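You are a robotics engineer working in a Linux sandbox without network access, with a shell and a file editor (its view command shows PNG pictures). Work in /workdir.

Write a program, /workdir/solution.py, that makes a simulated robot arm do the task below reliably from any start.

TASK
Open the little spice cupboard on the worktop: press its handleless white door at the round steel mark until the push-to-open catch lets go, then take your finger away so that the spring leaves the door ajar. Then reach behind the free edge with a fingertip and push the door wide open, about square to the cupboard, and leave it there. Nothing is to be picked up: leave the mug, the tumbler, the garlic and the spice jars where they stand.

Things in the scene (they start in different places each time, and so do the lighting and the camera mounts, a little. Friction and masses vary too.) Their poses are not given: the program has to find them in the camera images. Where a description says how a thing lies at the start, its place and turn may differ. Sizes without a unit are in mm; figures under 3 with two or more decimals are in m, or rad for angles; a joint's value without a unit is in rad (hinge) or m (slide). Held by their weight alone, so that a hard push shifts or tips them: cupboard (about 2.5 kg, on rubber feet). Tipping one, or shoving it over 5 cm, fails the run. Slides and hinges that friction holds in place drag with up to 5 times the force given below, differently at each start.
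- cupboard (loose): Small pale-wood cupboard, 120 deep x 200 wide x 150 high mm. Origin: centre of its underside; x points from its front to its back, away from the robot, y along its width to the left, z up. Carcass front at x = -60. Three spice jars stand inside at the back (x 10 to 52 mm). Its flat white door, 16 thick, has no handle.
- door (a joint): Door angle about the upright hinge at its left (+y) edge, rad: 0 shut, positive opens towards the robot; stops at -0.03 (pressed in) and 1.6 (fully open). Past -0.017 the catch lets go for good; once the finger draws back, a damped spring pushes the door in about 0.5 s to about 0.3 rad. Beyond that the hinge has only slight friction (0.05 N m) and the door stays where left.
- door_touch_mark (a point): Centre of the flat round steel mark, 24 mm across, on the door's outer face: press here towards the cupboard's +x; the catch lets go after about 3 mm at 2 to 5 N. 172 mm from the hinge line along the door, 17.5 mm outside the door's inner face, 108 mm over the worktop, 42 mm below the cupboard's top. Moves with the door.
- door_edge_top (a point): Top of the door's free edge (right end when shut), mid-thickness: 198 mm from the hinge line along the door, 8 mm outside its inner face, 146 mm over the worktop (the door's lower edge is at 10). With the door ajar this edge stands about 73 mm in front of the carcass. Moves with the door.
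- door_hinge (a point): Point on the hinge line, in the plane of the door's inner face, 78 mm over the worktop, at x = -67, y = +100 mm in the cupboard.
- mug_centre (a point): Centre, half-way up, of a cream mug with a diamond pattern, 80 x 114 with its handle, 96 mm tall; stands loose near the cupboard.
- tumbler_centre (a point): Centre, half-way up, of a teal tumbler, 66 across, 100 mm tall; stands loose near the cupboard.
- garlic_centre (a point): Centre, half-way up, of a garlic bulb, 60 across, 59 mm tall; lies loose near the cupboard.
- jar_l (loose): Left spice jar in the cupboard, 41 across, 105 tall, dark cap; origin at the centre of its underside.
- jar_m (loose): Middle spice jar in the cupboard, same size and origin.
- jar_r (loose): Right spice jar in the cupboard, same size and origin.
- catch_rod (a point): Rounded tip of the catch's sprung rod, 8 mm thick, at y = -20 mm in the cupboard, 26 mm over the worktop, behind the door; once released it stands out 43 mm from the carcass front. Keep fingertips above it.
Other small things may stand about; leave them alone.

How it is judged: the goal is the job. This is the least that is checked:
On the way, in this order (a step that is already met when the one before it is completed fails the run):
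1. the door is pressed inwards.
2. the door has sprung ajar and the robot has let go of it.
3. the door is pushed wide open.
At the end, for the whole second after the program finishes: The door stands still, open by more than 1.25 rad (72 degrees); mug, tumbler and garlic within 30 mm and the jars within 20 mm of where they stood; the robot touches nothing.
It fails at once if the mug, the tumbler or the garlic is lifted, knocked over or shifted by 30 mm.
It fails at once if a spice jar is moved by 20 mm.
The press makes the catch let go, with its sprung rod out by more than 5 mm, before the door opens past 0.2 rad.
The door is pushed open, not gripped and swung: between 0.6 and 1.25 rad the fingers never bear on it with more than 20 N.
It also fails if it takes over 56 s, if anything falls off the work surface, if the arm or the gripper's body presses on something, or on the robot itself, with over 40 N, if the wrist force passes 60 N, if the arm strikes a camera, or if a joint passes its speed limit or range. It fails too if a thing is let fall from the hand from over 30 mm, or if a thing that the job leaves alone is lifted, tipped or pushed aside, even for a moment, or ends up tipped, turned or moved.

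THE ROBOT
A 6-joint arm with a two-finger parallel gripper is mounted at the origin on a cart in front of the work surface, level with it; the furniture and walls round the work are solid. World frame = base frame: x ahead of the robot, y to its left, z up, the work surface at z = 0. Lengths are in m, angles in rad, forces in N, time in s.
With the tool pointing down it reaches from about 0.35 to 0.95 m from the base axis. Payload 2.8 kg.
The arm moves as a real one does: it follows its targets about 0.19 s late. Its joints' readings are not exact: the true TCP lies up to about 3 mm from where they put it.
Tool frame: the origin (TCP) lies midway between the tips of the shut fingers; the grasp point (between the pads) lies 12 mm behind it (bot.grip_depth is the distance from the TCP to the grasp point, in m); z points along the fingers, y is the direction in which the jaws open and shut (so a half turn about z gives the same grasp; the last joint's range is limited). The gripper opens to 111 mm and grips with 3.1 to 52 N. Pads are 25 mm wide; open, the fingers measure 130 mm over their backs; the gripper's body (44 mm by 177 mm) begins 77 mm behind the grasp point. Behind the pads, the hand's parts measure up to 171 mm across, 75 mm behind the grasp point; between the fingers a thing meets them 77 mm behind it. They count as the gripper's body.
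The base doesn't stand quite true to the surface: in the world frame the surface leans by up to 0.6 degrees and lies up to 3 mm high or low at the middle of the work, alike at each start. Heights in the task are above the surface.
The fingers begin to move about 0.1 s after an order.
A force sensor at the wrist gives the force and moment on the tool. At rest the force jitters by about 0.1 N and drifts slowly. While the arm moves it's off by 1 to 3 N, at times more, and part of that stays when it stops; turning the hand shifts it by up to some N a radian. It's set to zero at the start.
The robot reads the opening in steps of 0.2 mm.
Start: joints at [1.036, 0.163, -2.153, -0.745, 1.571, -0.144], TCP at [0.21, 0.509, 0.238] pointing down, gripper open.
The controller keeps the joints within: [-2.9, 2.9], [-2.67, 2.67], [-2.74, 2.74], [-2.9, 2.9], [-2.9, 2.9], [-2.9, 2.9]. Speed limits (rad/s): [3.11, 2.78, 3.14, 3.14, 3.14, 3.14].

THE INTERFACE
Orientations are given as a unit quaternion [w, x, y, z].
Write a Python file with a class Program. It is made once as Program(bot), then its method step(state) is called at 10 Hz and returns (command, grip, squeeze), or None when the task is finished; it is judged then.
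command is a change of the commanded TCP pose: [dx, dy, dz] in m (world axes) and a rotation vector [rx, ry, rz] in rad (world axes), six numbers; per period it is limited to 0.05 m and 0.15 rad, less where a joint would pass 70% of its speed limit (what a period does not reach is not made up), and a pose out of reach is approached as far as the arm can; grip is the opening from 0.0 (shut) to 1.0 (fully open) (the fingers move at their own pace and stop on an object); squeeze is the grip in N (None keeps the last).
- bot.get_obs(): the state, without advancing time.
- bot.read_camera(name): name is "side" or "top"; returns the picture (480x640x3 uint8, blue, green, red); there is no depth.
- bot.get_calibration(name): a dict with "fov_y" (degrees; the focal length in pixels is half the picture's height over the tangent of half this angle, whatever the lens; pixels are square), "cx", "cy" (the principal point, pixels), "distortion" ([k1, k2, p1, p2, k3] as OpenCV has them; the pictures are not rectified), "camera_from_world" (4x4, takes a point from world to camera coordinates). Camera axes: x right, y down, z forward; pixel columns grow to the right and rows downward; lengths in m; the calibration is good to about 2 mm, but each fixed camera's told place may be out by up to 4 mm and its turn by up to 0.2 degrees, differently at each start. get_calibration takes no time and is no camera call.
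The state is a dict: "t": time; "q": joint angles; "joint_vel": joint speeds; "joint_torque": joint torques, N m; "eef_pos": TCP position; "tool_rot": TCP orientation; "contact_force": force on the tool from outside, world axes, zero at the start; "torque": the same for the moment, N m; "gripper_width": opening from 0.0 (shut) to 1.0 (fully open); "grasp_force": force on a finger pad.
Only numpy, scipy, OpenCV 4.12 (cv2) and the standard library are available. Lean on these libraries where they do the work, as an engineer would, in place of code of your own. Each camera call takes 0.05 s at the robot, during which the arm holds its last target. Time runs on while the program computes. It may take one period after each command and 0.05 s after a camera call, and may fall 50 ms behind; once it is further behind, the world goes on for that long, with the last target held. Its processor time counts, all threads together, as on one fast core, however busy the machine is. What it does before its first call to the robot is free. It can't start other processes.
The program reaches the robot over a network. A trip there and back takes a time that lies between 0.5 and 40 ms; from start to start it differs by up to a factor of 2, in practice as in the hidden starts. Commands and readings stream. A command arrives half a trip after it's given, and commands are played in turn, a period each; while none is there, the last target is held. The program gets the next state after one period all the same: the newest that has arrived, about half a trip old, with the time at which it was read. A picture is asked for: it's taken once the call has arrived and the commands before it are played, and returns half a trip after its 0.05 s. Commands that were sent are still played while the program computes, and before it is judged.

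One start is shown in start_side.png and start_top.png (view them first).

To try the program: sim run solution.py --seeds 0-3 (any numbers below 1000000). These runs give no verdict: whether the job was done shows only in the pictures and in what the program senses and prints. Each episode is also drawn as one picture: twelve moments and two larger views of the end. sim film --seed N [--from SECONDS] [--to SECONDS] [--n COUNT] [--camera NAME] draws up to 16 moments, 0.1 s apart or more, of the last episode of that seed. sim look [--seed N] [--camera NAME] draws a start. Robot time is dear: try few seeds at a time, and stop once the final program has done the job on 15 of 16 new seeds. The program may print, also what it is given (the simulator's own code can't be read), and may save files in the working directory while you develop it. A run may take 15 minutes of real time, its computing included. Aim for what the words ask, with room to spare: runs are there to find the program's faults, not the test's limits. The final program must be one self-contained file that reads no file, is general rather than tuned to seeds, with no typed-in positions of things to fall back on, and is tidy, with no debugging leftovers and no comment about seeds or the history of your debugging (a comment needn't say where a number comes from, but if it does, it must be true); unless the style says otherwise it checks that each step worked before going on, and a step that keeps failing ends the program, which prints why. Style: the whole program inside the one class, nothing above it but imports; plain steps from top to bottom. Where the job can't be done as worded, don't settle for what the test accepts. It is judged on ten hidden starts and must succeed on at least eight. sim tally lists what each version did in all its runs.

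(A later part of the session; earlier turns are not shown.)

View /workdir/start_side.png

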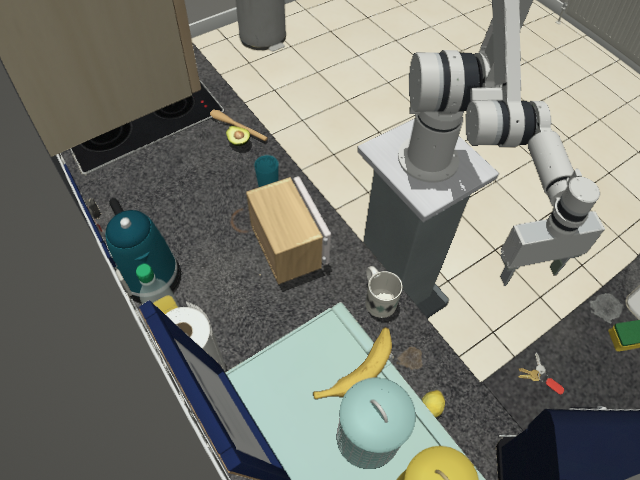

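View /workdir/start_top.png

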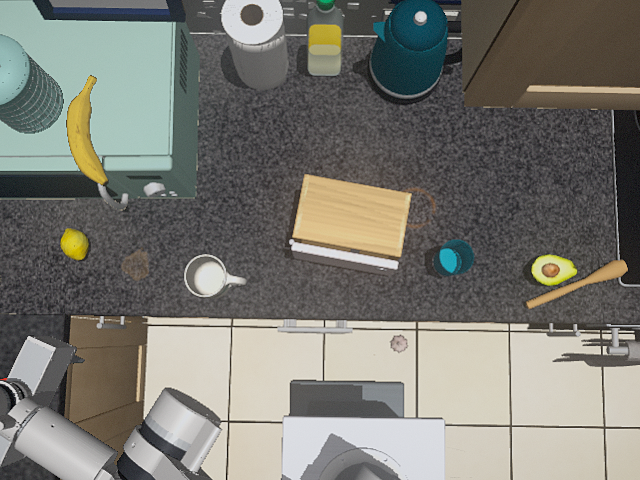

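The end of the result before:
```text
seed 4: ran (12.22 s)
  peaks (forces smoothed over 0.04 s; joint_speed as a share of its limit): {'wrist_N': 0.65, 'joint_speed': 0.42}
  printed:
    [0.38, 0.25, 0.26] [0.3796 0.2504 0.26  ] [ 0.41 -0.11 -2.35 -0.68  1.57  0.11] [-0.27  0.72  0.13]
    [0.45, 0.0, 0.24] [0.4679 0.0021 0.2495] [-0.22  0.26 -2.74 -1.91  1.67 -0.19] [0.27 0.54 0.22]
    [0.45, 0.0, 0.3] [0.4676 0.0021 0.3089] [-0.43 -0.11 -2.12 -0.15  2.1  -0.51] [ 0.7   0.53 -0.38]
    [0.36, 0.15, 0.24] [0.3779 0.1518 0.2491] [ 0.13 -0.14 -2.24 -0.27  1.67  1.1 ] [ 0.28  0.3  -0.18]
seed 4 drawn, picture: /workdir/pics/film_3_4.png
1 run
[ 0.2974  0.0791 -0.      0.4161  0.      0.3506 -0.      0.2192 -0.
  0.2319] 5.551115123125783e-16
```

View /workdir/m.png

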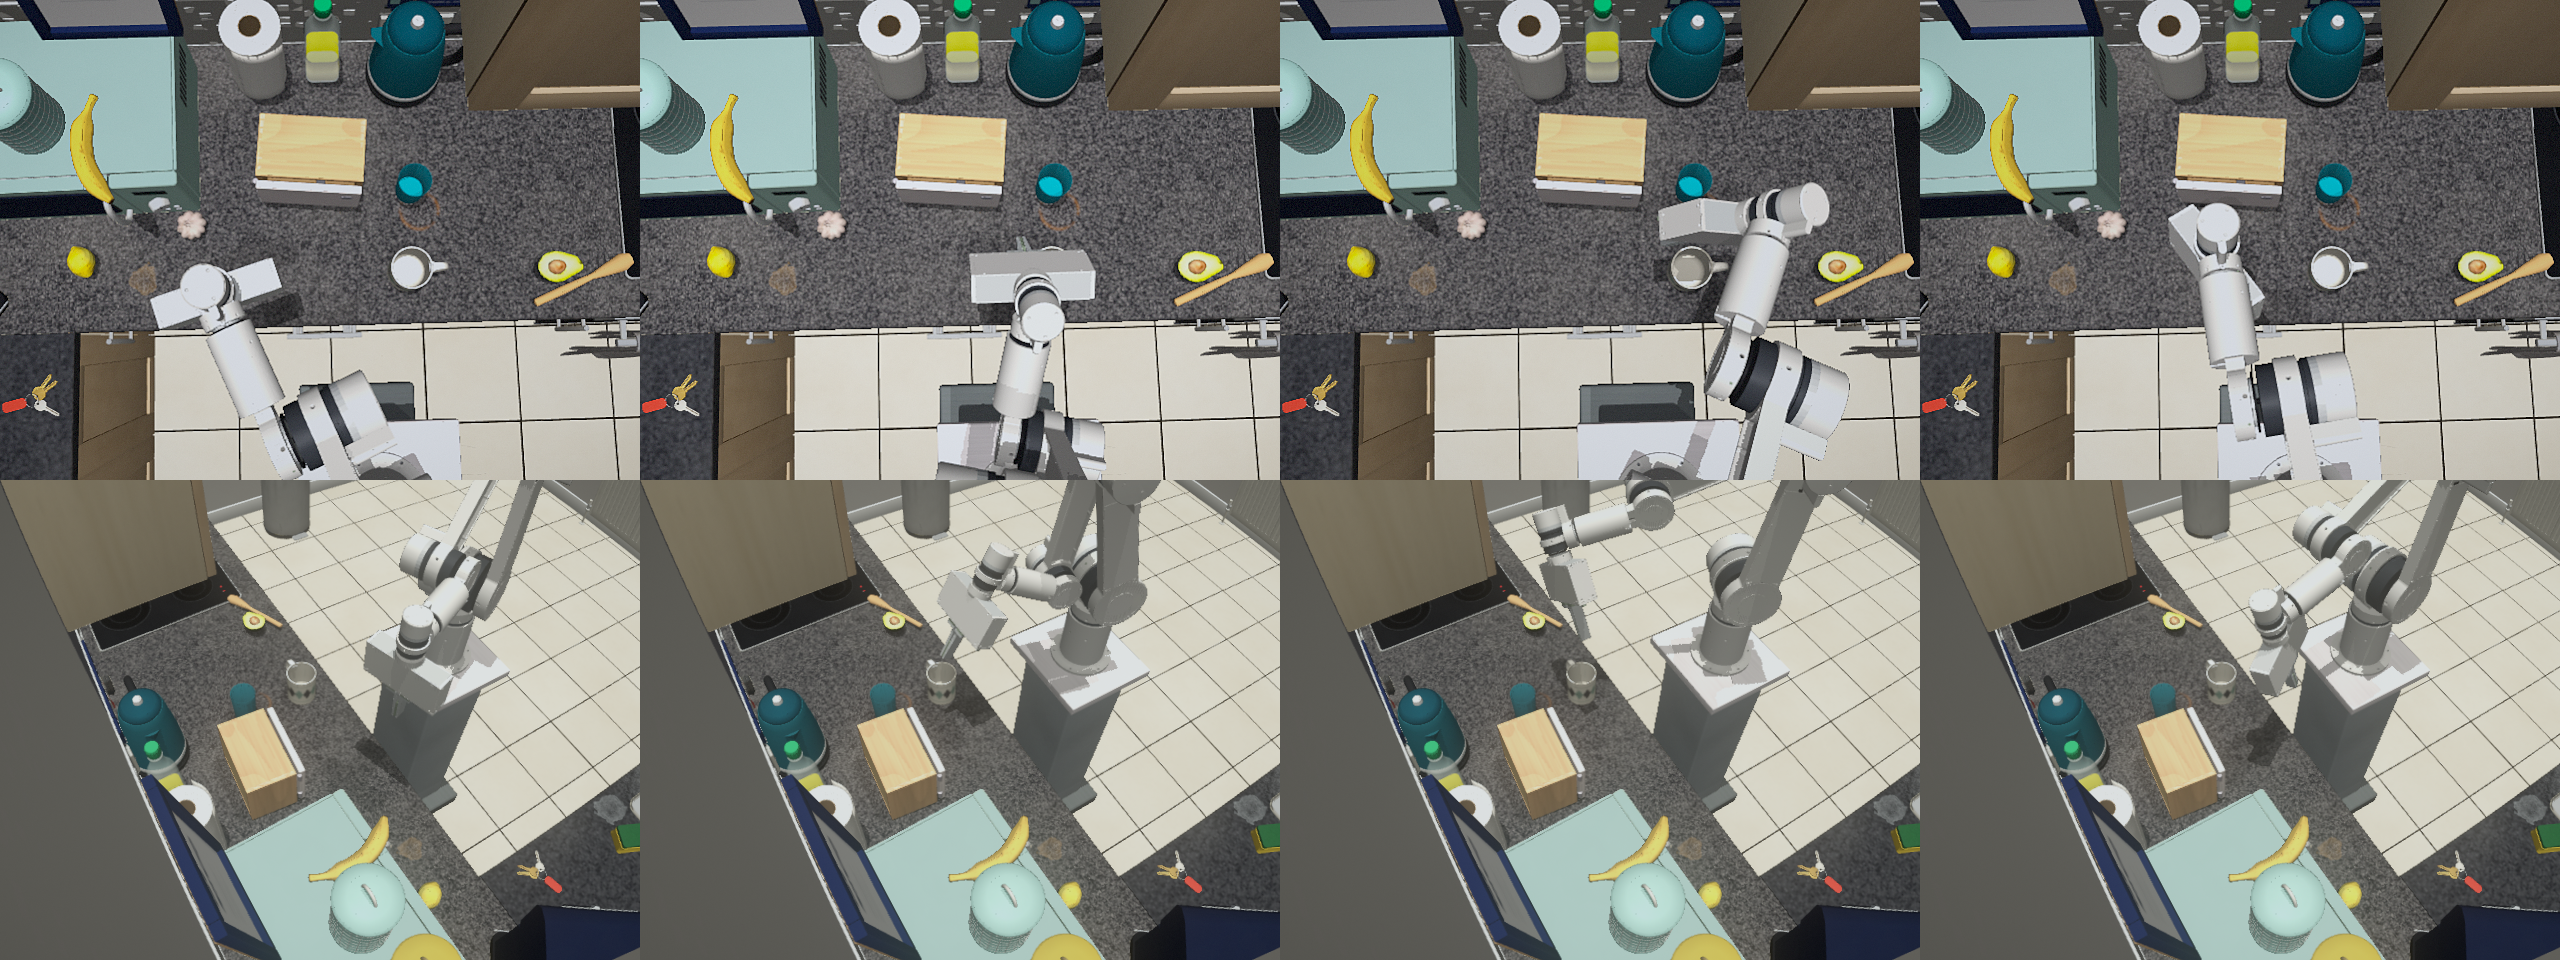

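```bash
cd /workdir; python3 -c "
import pickle,cv2,numpy as np
L,im=pickle.load(open('data/kin.pkl','rb'))
z=lambda I,x,y:cv2.resize(I[y-50:y+50,x-40:x+40],None,fx=7,fy=7,interpolation=cv2.INTER_CUBIC)
cv2.imwrite('z.png',np.hstack([z(im[1][1]['side'][0],320,150),z(im[2][1]['side'][0],297,130),z(im[1][1]['top'][0],385,255),z(cv2.imread('start_side.png'),520,260)]))"
for s in $(seq 12 47); do sim look --seed $s --camera top; done | tail -1
```

View /workdir/z.png

```text
picture: /workdir/pics/look_54.png
```

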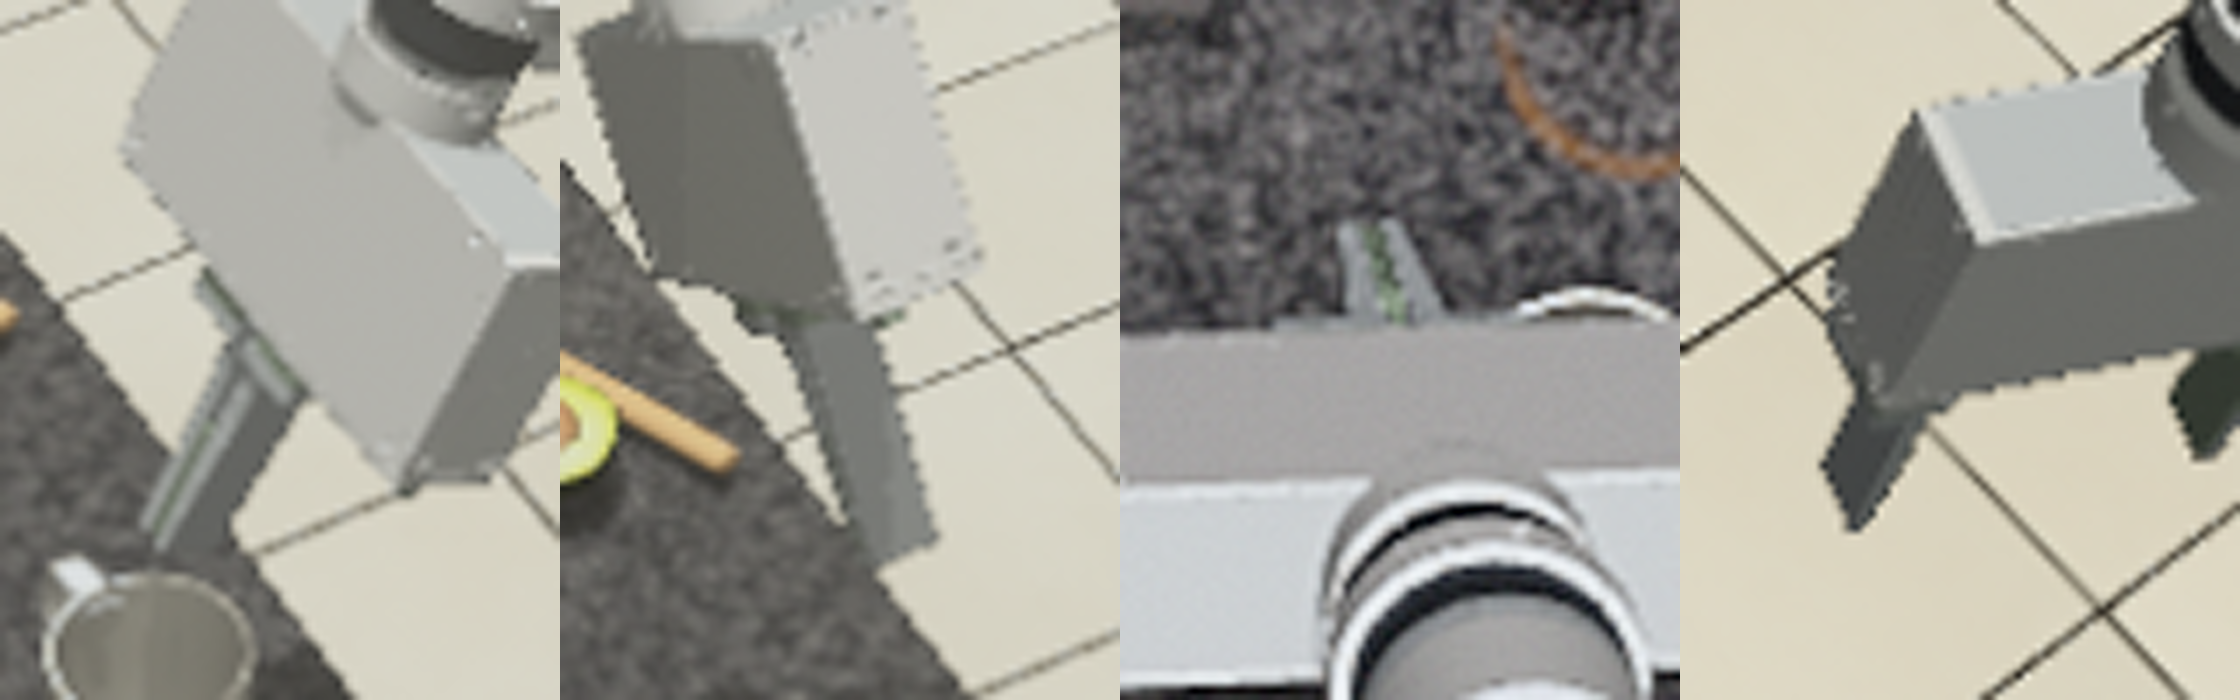

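```bash
cd /workdir; cat > solution.py <<'E'
import cv2
import numpy as np
from scipy.ndimage import map_coordinates
from scipy.optimize import minimize
from scipy.spatial.transform import Rotation


class Program:
    """Presses the cupboard's door ajar, then pushes it open from behind with the shut fingers."""

    # The cupboard, in its own frame (m, rad).
    DEPTH, WIDTH, HEIGHT = 0.120, 0.200, 0.150
    HINGE = np.array([-0.067, 0.100, 0.0])
    DOOR_TOP, DOOR_THICK = 0.146, 0.016
    MARK_ALONG, MARK_OUT, MARK_HEIGHT = 0.172, 0.0175, 0.108

    def __init__(self, bot):
        self.bot = bot

    # ---------------------------------------------------------------- geometry

    def door_point(self, angle, along, out, height):
        """World point `along` the door from its hinge and `out` of its inner face."""
        local = np.stack(np.broadcast_arrays(-out, -along, height), axis=-1)
        local = self.HINGE + Rotation.from_euler("z", -angle).apply(local)
        return self.origin + Rotation.from_euler("z", self.yaw).apply(local)

    # ---------------------------------------------------------------- seeing

    def take_picture(self):
        """Returns the top camera's picture, rectified, and keeps its projection matrix."""
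        picture = self.bot.read_camera("top")
        cal = self.bot.get_calibration("top")
        focal = picture.shape[0] / 2 / np.tan(np.radians(cal["fov_y"]) / 2)
        lens = np.array([[focal, 0, cal["cx"]], [0, focal, cal["cy"]], [0, 0, 1]])
        self.projection = lens @ np.asarray(cal["camera_from_world"])[:3]
        return cv2.undistort(picture, lens, np.asarray(cal["distortion"], float))

    def sample(self, image, points):
        """The values of a one-channel image at world points."""
        u, v, w = self.projection[:, :3] @ points.T + self.projection[:, 3:]
        return map_coordinates(image, [v / w, u / w], order=1, mode="nearest")

    def find_cupboard(self):
        """Sets origin and yaw from the wooden top; returns whether it was found."""
        picture = self.take_picture()
        hsv = cv2.cvtColor(cv2.GaussianBlur(picture, (3, 3), 0), cv2.COLOR_BGR2HSV)
        to_top = np.linalg.inv(self.projection @ [[1, 0, 0], [0, 1, 0], [0, 0, self.HEIGHT], [0, 0, 1]])

        # The wood-coloured patch that is most like a rectangle of the top's size.
        patches = []
        for saturation, value in (50, 110), (50, 160), (75, 110), (75, 160), (30, 200):
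            wood = cv2.inRange(hsv, (8, saturation, value), (40, 200, 255))
            wood = cv2.morphologyEx(wood, cv2.MORPH_OPEN, np.ones((5, 5), np.uint8))
            for outline in cv2.findContours(wood, cv2.RETR_EXTERNAL, cv2.CHAIN_APPROX_SIMPLE)[0]:
                outline = cv2.perspectiveTransform(outline.astype(np.float32), to_top)
                centre, (a, b), degrees = cv2.minAreaRect(outline)
                misfit = abs(min(a, b) - self.DEPTH) + abs(max(a, b) - self.WIDTH)
                if misfit < 0.03 and cv2.contourArea(outline) > 0.8 * a * b:
                    yaw = (degrees + (90 if a > b else 0) + 90) % 180 - 90
                    patches.append((misfit, *centre, np.radians(yaw)))
        if not patches:
            return False

        # Slide the top's outline to where it is brightest inside and darkest outside.
        red = cv2.GaussianBlur(picture[:, :, 2].astype(np.float32), (0, 0), 1.0)
        run = np.linspace(-0.9, 0.9, 40)

        def rim(grow):
            x, y = self.DEPTH / 2 + grow, self.WIDTH / 2 + grow
            return np.array([p for s in (-1, 1) for r in run for p in ((s * x, r * y, 0), (r * x, s * y, 0))])

        inside, outside = rim(-0.002), rim(0.002)

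        def cost(pose):
            turn, shift = Rotation.from_euler("z", pose[2]), [*pose[:2], self.HEIGHT]
            return np.mean(self.sample(red, turn.apply(outside) + shift) - self.sample(red, turn.apply(inside) + shift))

        guess = np.array(min(patches)[1:])
        simplex = guess + np.vstack([np.zeros(3), np.diag([0.003, 0.003, 0.02])])
        fit = minimize(cost, guess, method="Nelder-Mead", options={"initial_simplex": simplex, "fatol": 0.01})
        self.origin, self.yaw = np.array([*fit.x[:2], 0.0]), fit.x[2]
        self.dbg=(min(patches),fit.fun)
        return True

    def door_angle(self):
        """The angle at which the door's white top edge stands out best, or None if it does not."""
        white = self.take_picture().min(axis=2).astype(np.float32)
        along = np.linspace(0.04, 0.19, 30)
        angles = np.arange(-0.1, 1.7, 0.01)
        scores = []
        for angle in angles:
            inner, top_a, top_b, outer = (
                self.sample(white, self.door_point(angle, along, out, self.DOOR_TOP))
                for out in (-0.004, 0.004, self.DOOR_THICK - 0.004, self.DOOR_THICK + 0.004))
            scores.append(np.mean(np.minimum(top_a, top_b) - (inner + outer) / 2))
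        self.scores=np.array(scores)
        return angles[np.argmax(scores)] if max(scores) > 25 else None
E
cat > dev/survey.py <<'E'
import sys,pickle,glob,cv2,numpy as np,time
sys.path.insert(0,'.')
from solution import Program
cal=pickle.load(open(sorted(glob.glob('data/g_*'))[0],'rb'))['top'][1]
class B:
    def read_camera(s,n): return s.I
    def get_calibration(s,n): return cal
b=B();out=[];e0=None
for k,f in enumerate([f'pics/look_{i}.png' for i in range(7,55)]+['start_top.png']):
    b.I=cv2.imread(f);p=Program(b);t=time.time();ok=p.find_cupboard();t1=time.time();a=p.door_angle();t2=time.time()
    g=b.I[290:345,180:500].mean(2);e=290+np.argmax(np.diff(np.median(g,1)))
    e0=e0 or e
    m=p.door_point(0,.172,.0175,.108)+[(e-e0)*.002,0,0]
    print(k,ok,p.origin.round(3),round(p.yaw,2),'mark',m[:2].round(3),'r',np.hypot(*m[:2]).round(3),'misfit %.3f c %.0f'%(p.dbg[0][0],p.dbg[1]),np.round(np.r_[p.origin[:2],p.yaw]-p.dbg[0][1:],3),'a %.2f'%a,p.scores.max().round(),p.scores[25:].max().round(),'%.2f %.2f'%(t1-t,t2-t1))
    I=b.I.copy()
    for an in np.linspace(0,1.6,17):
        u=p.projection@np.r_[p.door_point(an,.198,.008,.1),1];cv2.circle(I,(int(u[0]/u[2]),int(u[1]/u[2])),1,(0,0,255),-1)
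    out.append(I[100:350,170:490])
cv2.imwrite('m.png',np.vstack([np.hstack(out[i:i+7]) for i in range(0,49,7)]))
E
python3 dev/survey.py
```

View /workdir/m.png

```text
0 True [0.607 0.187 0.   ] 0.05 mark [0.526 0.11 ] r 0.538 misfit 0.001 c -89 [ 0.001  0.    -0.001] a -0.01 127.0 -2.0 0.03 0.11
1 True [0.6   0.174 0.   ] 0.07 mark [0.493 0.096] r 0.502 misfit 0.001 c -95 [0.    0.    0.001] a -0.00 137.0 -1.0 0.03 0.11
2 True [0.626 0.179 0.   ] 0.02 mark [0.525 0.105] r 0.535 misfit 0.008 c -63 [ 0.003  0.001 -0.   ] a -0.02 147.0 -3.0 0.03 0.11
3 True [0.507 0.151 0.   ] 0.47 mark [0.444 0.048] r 0.447 misfit 0.001 c -77 [ 0.  0. -0.] a -0.01 132.0 0.0 0.02 0.10
4 True [0.625 0.122 0.   ] -0.08 mark [0.549 0.057] r 0.552 misfit 0.003 c -73 [0.001 0.    0.001] a -0.01 127.0 -1.0 0.02 0.11
5 True [0.556 0.144 0.   ] 0.22 mark [0.485 0.055] r 0.488 misfit 0.009 c -51 [ 0.004 -0.001  0.   ] a -0.02 136.0 -0.0 0.03 0.10
6 True [0.623 0.083 0.   ] 0.01 mark [0.519 0.01 ] r 0.519 misfit 0.018 c -52 [ 0.004 -0.005 -0.002] a -0.02 111.0 -1.0 0.03 0.10
7 True [0.6   0.217 0.   ] 0.21 mark [0.509 0.129] r 0.525 misfit 0.002 c -92 [0.    0.    0.001] a -0.00 152.0 -3.0 0.03 0.10
8 True [0.557 0.157 0.   ] 0.04 mark [0.477 0.082] r 0.484 misfit 0.006 c -68 [ 0.     0.    -0.001] a -0.02 135.0 -0.0 0.02 0.11
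9 True [0.557 0.168 0.   ] 0.12 mark [0.475 0.086] r 0.483 misfit 0.007 c -49 [ 0.003  0.002 -0.   ] a -0.02 139.0 -1.0 0.02 0.10
10 True [0.56  0.012 0.   ] -0.24 mark [ 0.445 -0.037] r 0.446 misfit 0.007 c -51 [ 0.002 -0.002  0.001] a -0.02 112.0 0.0 0.03 0.10
11 True [0.569 0.102 0.   ] -0.14 mark [0.494 0.042] r 0.496 misfit 0.004 c -87 [-0. -0.  0.] a -0.01 131.0 -0.0 0.02 0.10
12 True [0.6   0.185 0.   ] 0.05 mark [0.511 0.109] r 0.523 misfit 0.008 c -45 [ 0.003  0.002 -0.009] a -0.03 141.0 -2.0 0.02 0.10
13 True [0.6   0.174 0.   ] 0.15 mark [0.5  0.09] r 0.508 misfit 0.003 c -80 [0.    0.    0.003] a -0.00 130.0 -2.0 0.03 0.11
14 True [0.582 0.083 0.   ] 0.17 mark [ 0.525 -0.002] r 0.525 misfit 0.006 c -81 [ 0.003  0.001 -0.001] a -0.00 121.0 -1.0 0.03 0.11
15 True [0.592 0.134 0.   ] -0.17 mark [0.492 0.077] r 0.498 misfit 0.002 c -72 [ 0.  0. -0.] a -0.01 125.0 -1.0 0.03 0.11
16 True [0.629 0.182 0.   ] 0.36 mark [0.579 0.085] r 0.585 misfit 0.005 c -57 [ 0.001 -0.001  0.002] a -0.02 153.0 -2.0 0.03 0.11
17 True [0.588 0.114 0.   ] 0.25 mark [0.502 0.024] r 0.502 misfit 0.001 c -76 [ 0.    -0.    -0.002] a -0.00 137.0 -1.0 0.03 0.11
18 True [0.535 0.122 0.   ] 0.06 mark [0.451 0.045] r 0.453 misfit 0.007 c -42 [0.002 0.003 0.002] a -0.01 125.0 16.0 0.02 0.06
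19 True [0.589 0.178 0.   ] -0.07 mark [0.495 0.112] r 0.508 misfit 0.008 c -47 [ 0.003  0.002 -0.   ] a -0.02 124.0 -1.0 0.02 0.06
20 True [0.625 0.039 0.   ] -0.27 mark [ 0.511 -0.008] r 0.511 misfit 0.007 c -72 [0.    0.    0.002] a -0.01 117.0 0.0 0.02 0.10
21 True [0.656 0.185 0.   ] 0.23 mark [0.597 0.096] r 0.605 misfit 0.007 c -43 [ 0.005 -0.001  0.001] a -0.01 141.0 0.0 0.03 0.11
22 True [ 0.487 -0.016  0.   ] -0.24 mark [ 0.394 -0.065] r 0.4 misfit 0.009 c -46 [ 0.002 -0.002  0.003] a -0.03 107.0 11.0 0.02 0.10
23 True [0.588 0.141 0.   ] 0.05 mark [0.493 0.065] r 0.497 misfit 0.008 c -57 [0.003 0.001 0.005] a -0.02 117.0 -0.0 0.03 0.10
24 True [ 0.529 -0.016  0.   ] -0.32 mark [ 0.418 -0.057] r 0.422 misfit 0.007 c -83 [ 0.001  0.003 -0.003] a -0.01 152.0 1.0 0.02 0.10
25 True [ 0.501 -0.036  0.   ] -0.44 mark [ 0.38  -0.065] r 0.386 misfit 0.007 c -59 [ 0.002 -0.001 -0.001] a -0.02 117.0 7.0 0.03 0.10
26 True [0.605 0.147 0.   ] 0.07 mark [0.541 0.07 ] r 0.546 misfit 0.007 c -48 [ 0.001  0.001 -0.002] a -0.03 97.0 -2.0 0.02 0.10
27 True [0.538 0.074 0.   ] -0.17 mark [0.42  0.017] r 0.421 misfit 0.008 c -56 [ 0.003 -0.003  0.003] a -0.02 148.0 -1.0 0.03 0.10
28 True [0.601 0.083 0.   ] -0.25 mark [0.498 0.034] r 0.499 misfit 0.005 c -82 [ 0.    -0.    -0.002] a -0.01 149.0 -2.0 0.02 0.10
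29 True [0.57 0.17 0.  ] 0.3 mark [0.519 0.076] r 0.524 misfit 0.007 c -61 [0.003 0.001 0.001] a -0.02 131.0 -1.0 0.02 0.09
30 True [0.559 0.029 0.   ] -0.16 mark [ 0.448 -0.028] r 0.449 misfit 0.007 c -53 [ 0.003 -0.001  0.002] a -0.02 142.0 2.0 0.02 0.09
31 True [0.621 0.166 0.   ] 0.04 mark [0.551 0.09 ] r 0.559 misfit 0.006 c -62 [ 0.    -0.001 -0.001] a -0.02 160.0 -2.0 0.02 0.06
32 True [0.567 0.09  0.   ] 0.11 mark [0.485 0.008] r 0.485 misfit 0.013 c -68 [ 0. -0.  0.] a -0.02 131.0 -1.0 0.02 0.08
33 True [0.589 0.176 0.   ] 0.23 mark [0.537 0.087] r 0.544 misfit 0.007 c -59 [ 0.003  0.    -0.002] a -0.02 128.0 -2.0 0.02 0.08
34 True [0.604 0.074 0.   ] 0.01 mark [0.498 0.001] r 0.498 misfit 0.002 c -77 [ 0.     0.    -0.001] a -0.01 134.0 -1.0 0.02 0.08
35 True [0.539 0.038 0.   ] -0.09 mark [ 0.442 -0.026] r 0.443 misfit 0.007 c -52 [ 0.003 -0.    -0.001] a -0.01 103.0 -1.0 0.02 0.07
36 True [ 0.587 -0.01   0.   ] -0.15 mark [ 0.505 -0.068] r 0.509 misfit 0.005 c -57 [ 0.    -0.    -0.003] a -0.02 123.0 -1.0 0.02 0.07
37 True [0.556 0.053 0.   ] -0.0 mark [ 0.473 -0.018] r 0.474 misfit 0.007 c -64 [ 0.003  0.    -0.004] a -0.02 138.0 0.0 0.02 0.07
38 True [0.603 0.153 0.   ] 0.07 mark [0.552 0.075] r 0.557 misfit 0.004 c -75 [0.    0.001 0.   ] a -0.01 133.0 -1.0 0.02 0.06
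39 True [0.628 0.192 0.   ] 0.12 mark [0.53  0.111] r 0.542 misfit 0.007 c -56 [ 0.003  0.001 -0.002] a -0.02 100.0 -2.0 0.02 0.06
40 True [0.562 0.078 0.   ] -0.03 mark [0.482 0.008] r 0.482 misfit 0.004 c -86 [-0.    -0.    -0.012] a -0.01 141.0 -2.0 0.02 0.06
41 True [0.599 0.133 0.   ] -0.0 mark [0.549 0.061] r 0.552 misfit 0.006 c -52 [0.003 0.    0.003] a -0.02 112.0 -1.0 0.02 0.06
42 True [0.591 0.075 0.   ] -0.13 mark [0.516 0.014] r 0.516 misfit 0.007 c -58 [ 0.003 -0.    -0.001] a -0.02 133.0 1.0 0.02 0.06
43 True [0.622 0.052 0.   ] 0.01 mark [ 0.518 -0.021] r 0.518 misfit 0.005 c -80 [ 0.  0. -0.] a -0.01 137.0 -3.0 0.02 0.07
44 True [0.633 0.181 0.   ] 0.26 mark [0.56  0.089] r 0.567 misfit 0.006 c -82 [-0.     0.     0.004] a -0.02 124.0 -0.0 0.02 0.06
45 True [0.545 0.106 0.   ] 0.2 mark [0.483 0.018] r 0.483 misfit 0.007 c -66 [ 0.003  0.001 -0.003] a -0.02 119.0 2.0 0.02 0.06
46 True [0.565 0.096 0.   ] 0.33 mark [0.492 0.   ] r 0.492 misfit 0.002 c -94 [ 0.     0.    -0.001] a -0.01 136.0 -1.0 0.02 0.06
47 True [0.594 0.147 0.   ] 0.03 mark [0.498 0.072] r 0.503 misfit 0.000 c -97 [ 0.    -0.    -0.003] a -0.01 144.0 0.0 0.02 0.06
48 True [0.497 0.049 0.   ] -0.2 mark [ 0.403 -0.004] r 0.403 misfit 0.002 c -78 [ 0.     0.    -0.003] a -0.00 138.0 -2.0 0.02 0.06
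```

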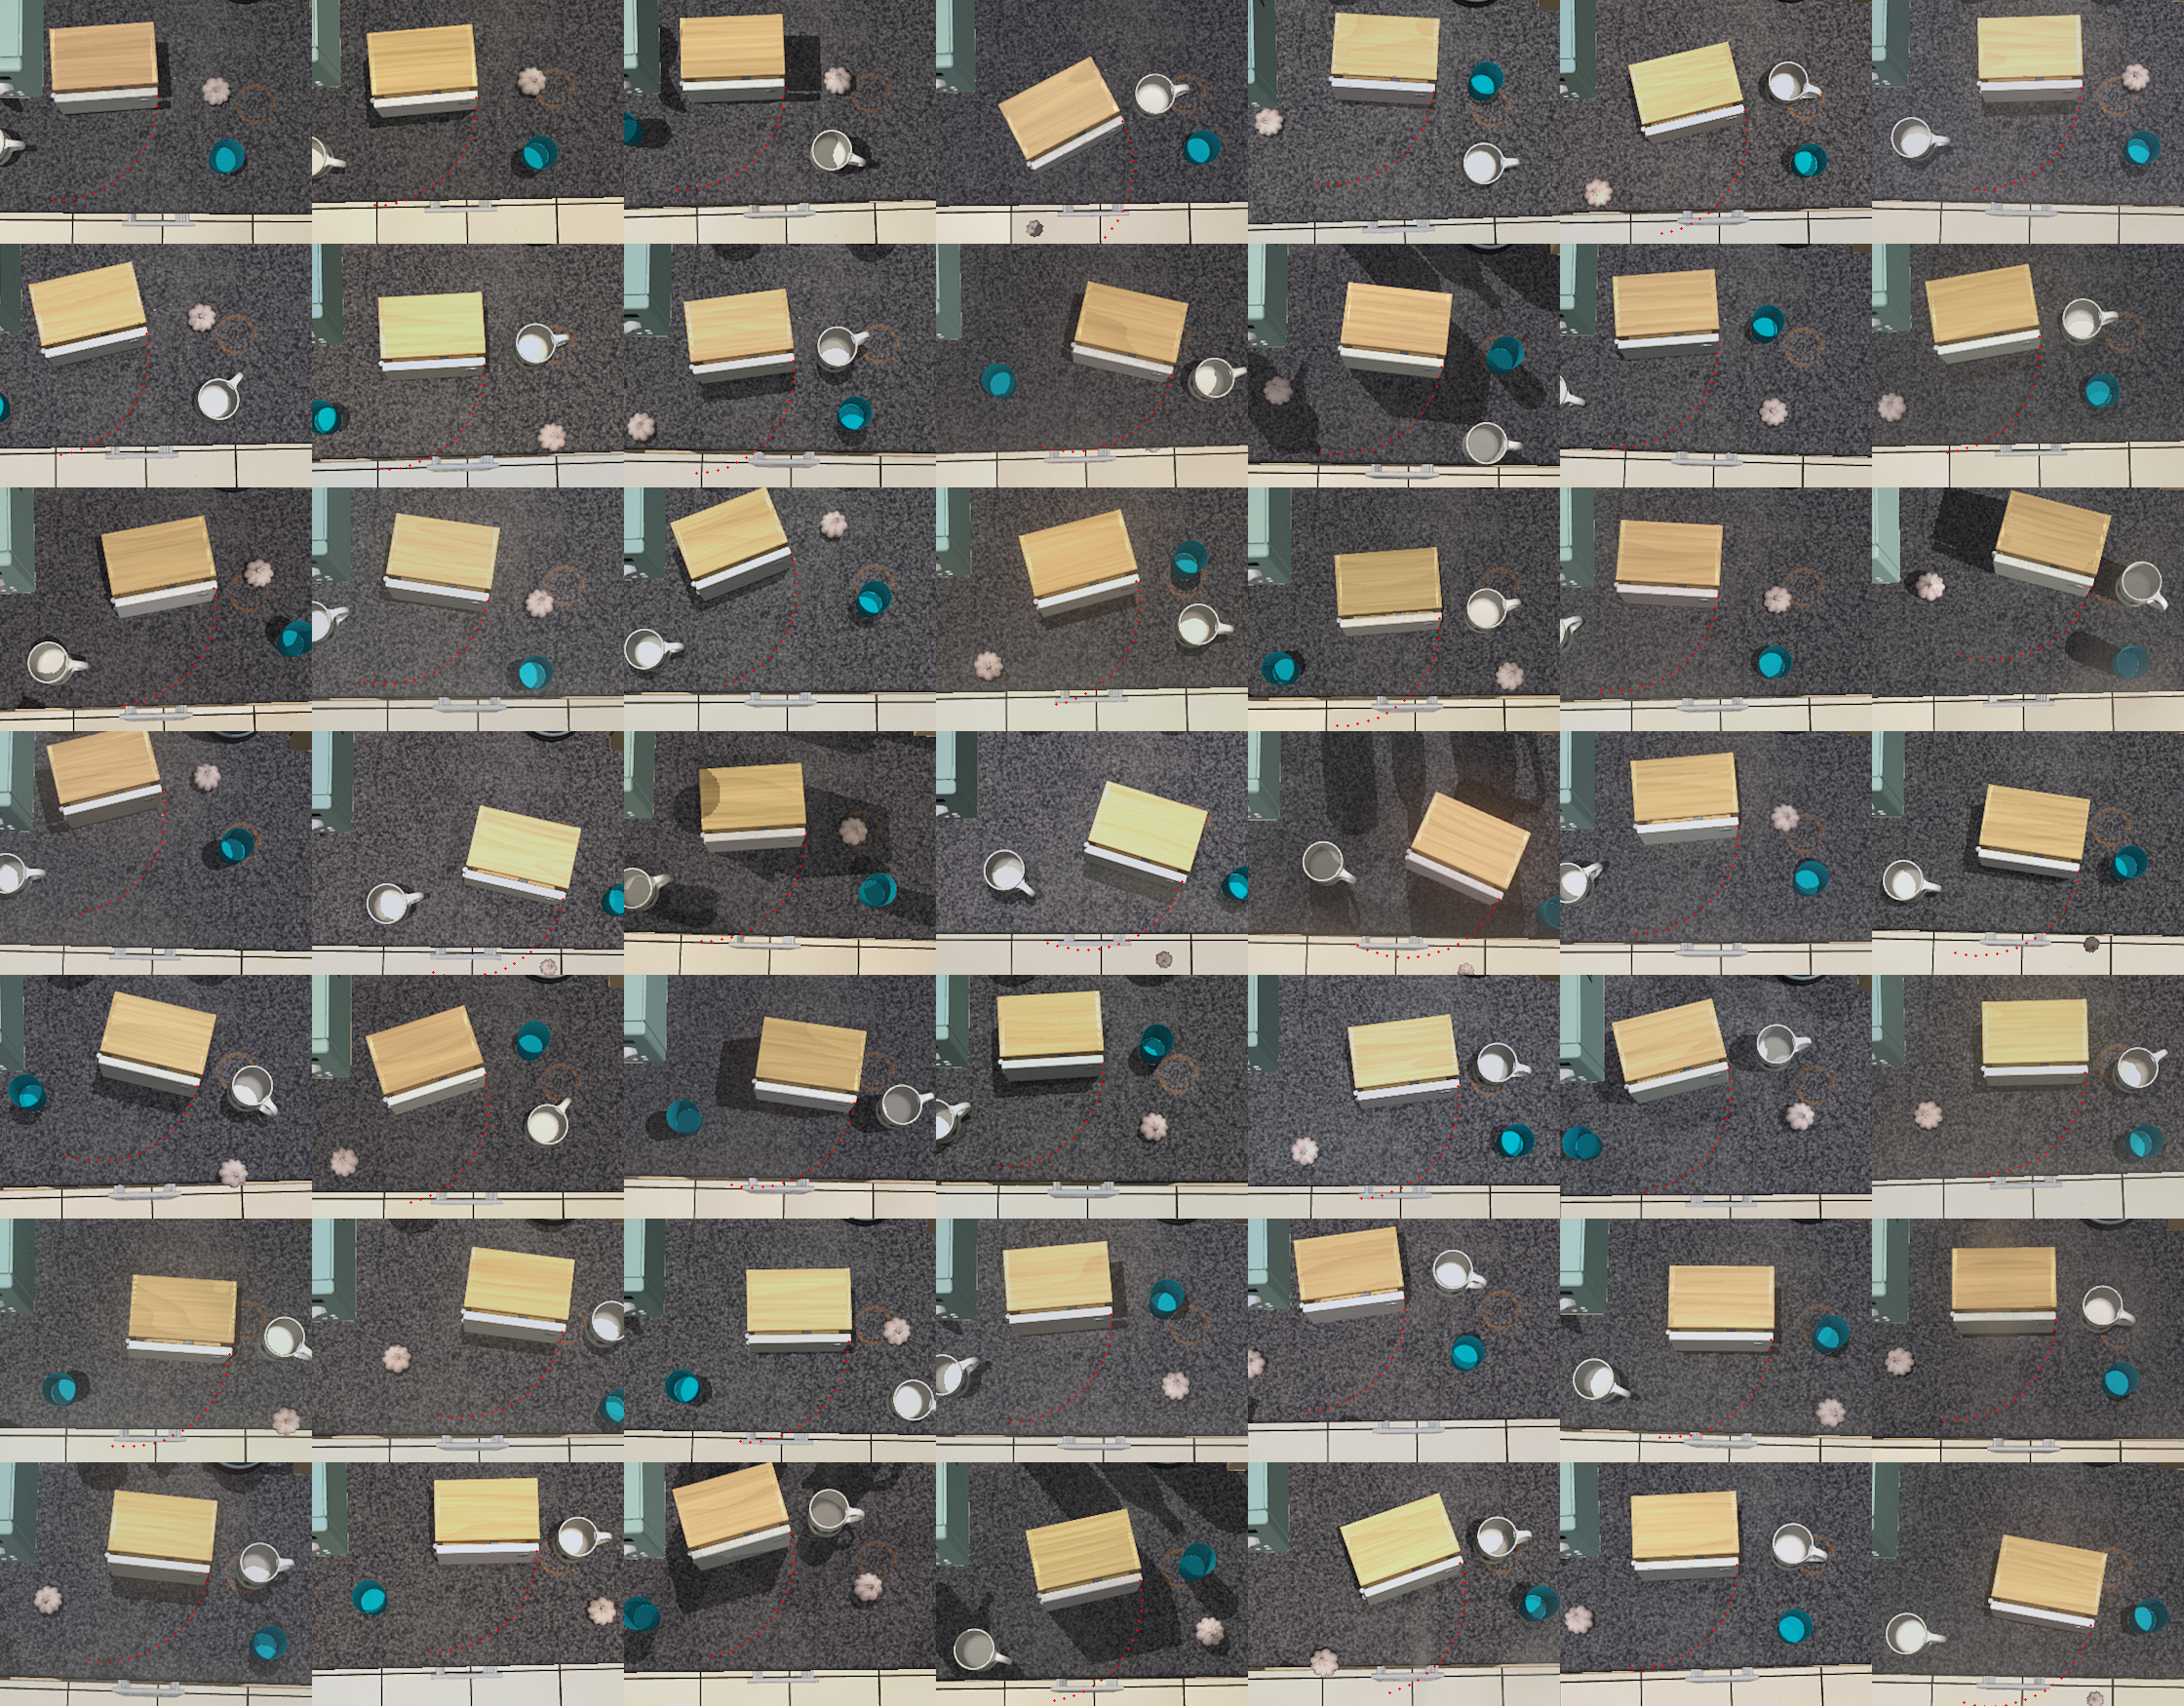

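```bash
cd /workdir; cat > dev/ik.py <<'E'
import numpy as np
from scipy.spatial.transform import Rotation as R
def ik(p,rot):
    M=rot.as_matrix();d=M[:,2];w=p-.2319*d
    q1=np.arctan2(w[1],w[0])-np.arcsin(.0791/np.hypot(*w[:2]))
    e=np.array([np.cos(q1),np.sin(q1),0]);t=np.arctan2(d@e,-d[2])
    r4=w@e-.2192*np.cos(t);z4=w[2]-.2192*np.sin(t)-.2974
    D=np.hypot(r4,z4);c=(D*D-.4161**2-.3506**2)/(2*.4161*.3506)
    q3=-np.arccos(np.clip(c,-1,1))
    q2=np.arctan2(r4,z4)-np.arctan2(.3506*np.sin(-q3),.4161+.3506*np.cos(q3))
    q4=np.pi/2-t-q2+q3
    return np.array([q1,q2,q3,q4]),D
if __name__=='__main__':
    print(ik(np.array([.2093,.5081,.2378]),R.from_quat([0,.831,.556,0],scalar_first=True)))
    for r in (.36,.38,.40,.43,.46,.5):
      for dy in (-.3,0,.3):
        n=np.array([np.cos(dy),np.sin(dy),0]);p=np.array([r,0,.106])-n*(.0125+.015)
        print(r,dy,[ '%.2f'%ik(p,R.from_euler('ZYX',[dy,-.12,np.pi+ro]))[0][2] for ro in (-.5,0,.2,.3,.4,.5,.6,.7)])
    for r in (.22,.26,.3,.34,.38,.42):
        print(r,['%.2f'%ik(np.array([r,0,.118]),R.from_euler('ZYX',[0,t,np.pi]))[0][2] for t in (0,.1,.2,.3,.4,.5,.6)])
E
python3 dev/ik.py
```

```text
(array([ 1.0356051 ,  0.16277625, -2.15536129, -0.74734121]), np.float64(0.3674922716669022))
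0.36 -0.3 ['-2.81', '-3.02', '-3.10', '-3.14', '-3.14', '-3.14', '-3.07', '-3.02']
0.36 0 ['-2.95', '-3.03', '-3.00', '-2.97', '-2.93', '-2.89', '-2.83', '-2.78']
0.36 0.3 ['-3.01', '-3.02', '-2.92', '-2.86', '-2.80', '-2.73', '-2.66', '-2.59']
0.38 -0.3 ['-2.75', '-2.94', '-2.99', '-3.00', '-3.01', '-3.01', '-2.99', '-2.96']
0.38 0 ['-2.88', '-2.95', '-2.93', '-2.91', '-2.88', '-2.84', '-2.79', '-2.74']
0.38 0.3 ['-2.95', '-2.94', '-2.86', '-2.81', '-2.75', '-2.69', '-2.62', '-2.55']
0.4 -0.3 ['-2.70', '-2.87', '-2.91', '-2.93', '-2.94', '-2.94', '-2.93', '-2.91']
0.4 0 ['-2.82', '-2.88', '-2.87', '-2.85', '-2.82', '-2.79', '-2.75', '-2.70']
0.4 0.3 ['-2.89', '-2.87', '-2.80', '-2.75', '-2.70', '-2.64', '-2.58', '-2.51']
0.43 -0.3 ['-2.62', '-2.78', '-2.82', '-2.83', '-2.84', '-2.84', '-2.84', '-2.83']
0.43 0 ['-2.73', '-2.79', '-2.78', '-2.76', '-2.74', '-2.71', '-2.68', '-2.63']
0.43 0.3 ['-2.80', '-2.78', '-2.72', '-2.67', '-2.62', '-2.57', '-2.51', '-2.44']
0.46 -0.3 ['-2.54', '-2.69', '-2.73', '-2.74', '-2.75', '-2.75', '-2.75', '-2.74']
0.46 0 ['-2.65', '-2.70', '-2.69', '-2.68', '-2.66', '-2.64', '-2.60', '-2.56']
0.46 0.3 ['-2.72', '-2.69', '-2.63', '-2.59', '-2.55', '-2.49', '-2.43', '-2.37']
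0.5 -0.3 ['-2.43', '-2.58', '-2.61', '-2.62', '-2.63', '-2.64', '-2.64', '-2.63']
0.5 0 ['-2.54', '-2.58', '-2.58', '-2.57', '-2.55', '-2.53', '-2.50', '-2.46']
0.5 0.3 ['-2.60', '-2.58', '-2.52', '-2.48', '-2.44', '-2.39', '-2.33', '-2.27']
0.22 ['-3.14', '-3.06', '-2.95', '-2.86', '-2.78', '-2.70', '-2.62']
0.26 ['-3.14', '-2.98', '-2.88', '-2.78', '-2.69', '-2.61', '-2.52']
0.3 ['-2.99', '-2.88', '-2.78', '-2.69', '-2.60', '-2.51', '-2.42']
0.34 ['-2.87', '-2.77', '-2.68', '-2.59', '-2.50', '-2.41', '-2.32']
0.38 ['-2.75', '-2.67', '-2.58', '-2.48', '-2.39', '-2.30', '-2.21']
0.42 ['-2.64', '-2.56', '-2.47', '-2.38', '-2.28', '-2.19', '-2.09']
```

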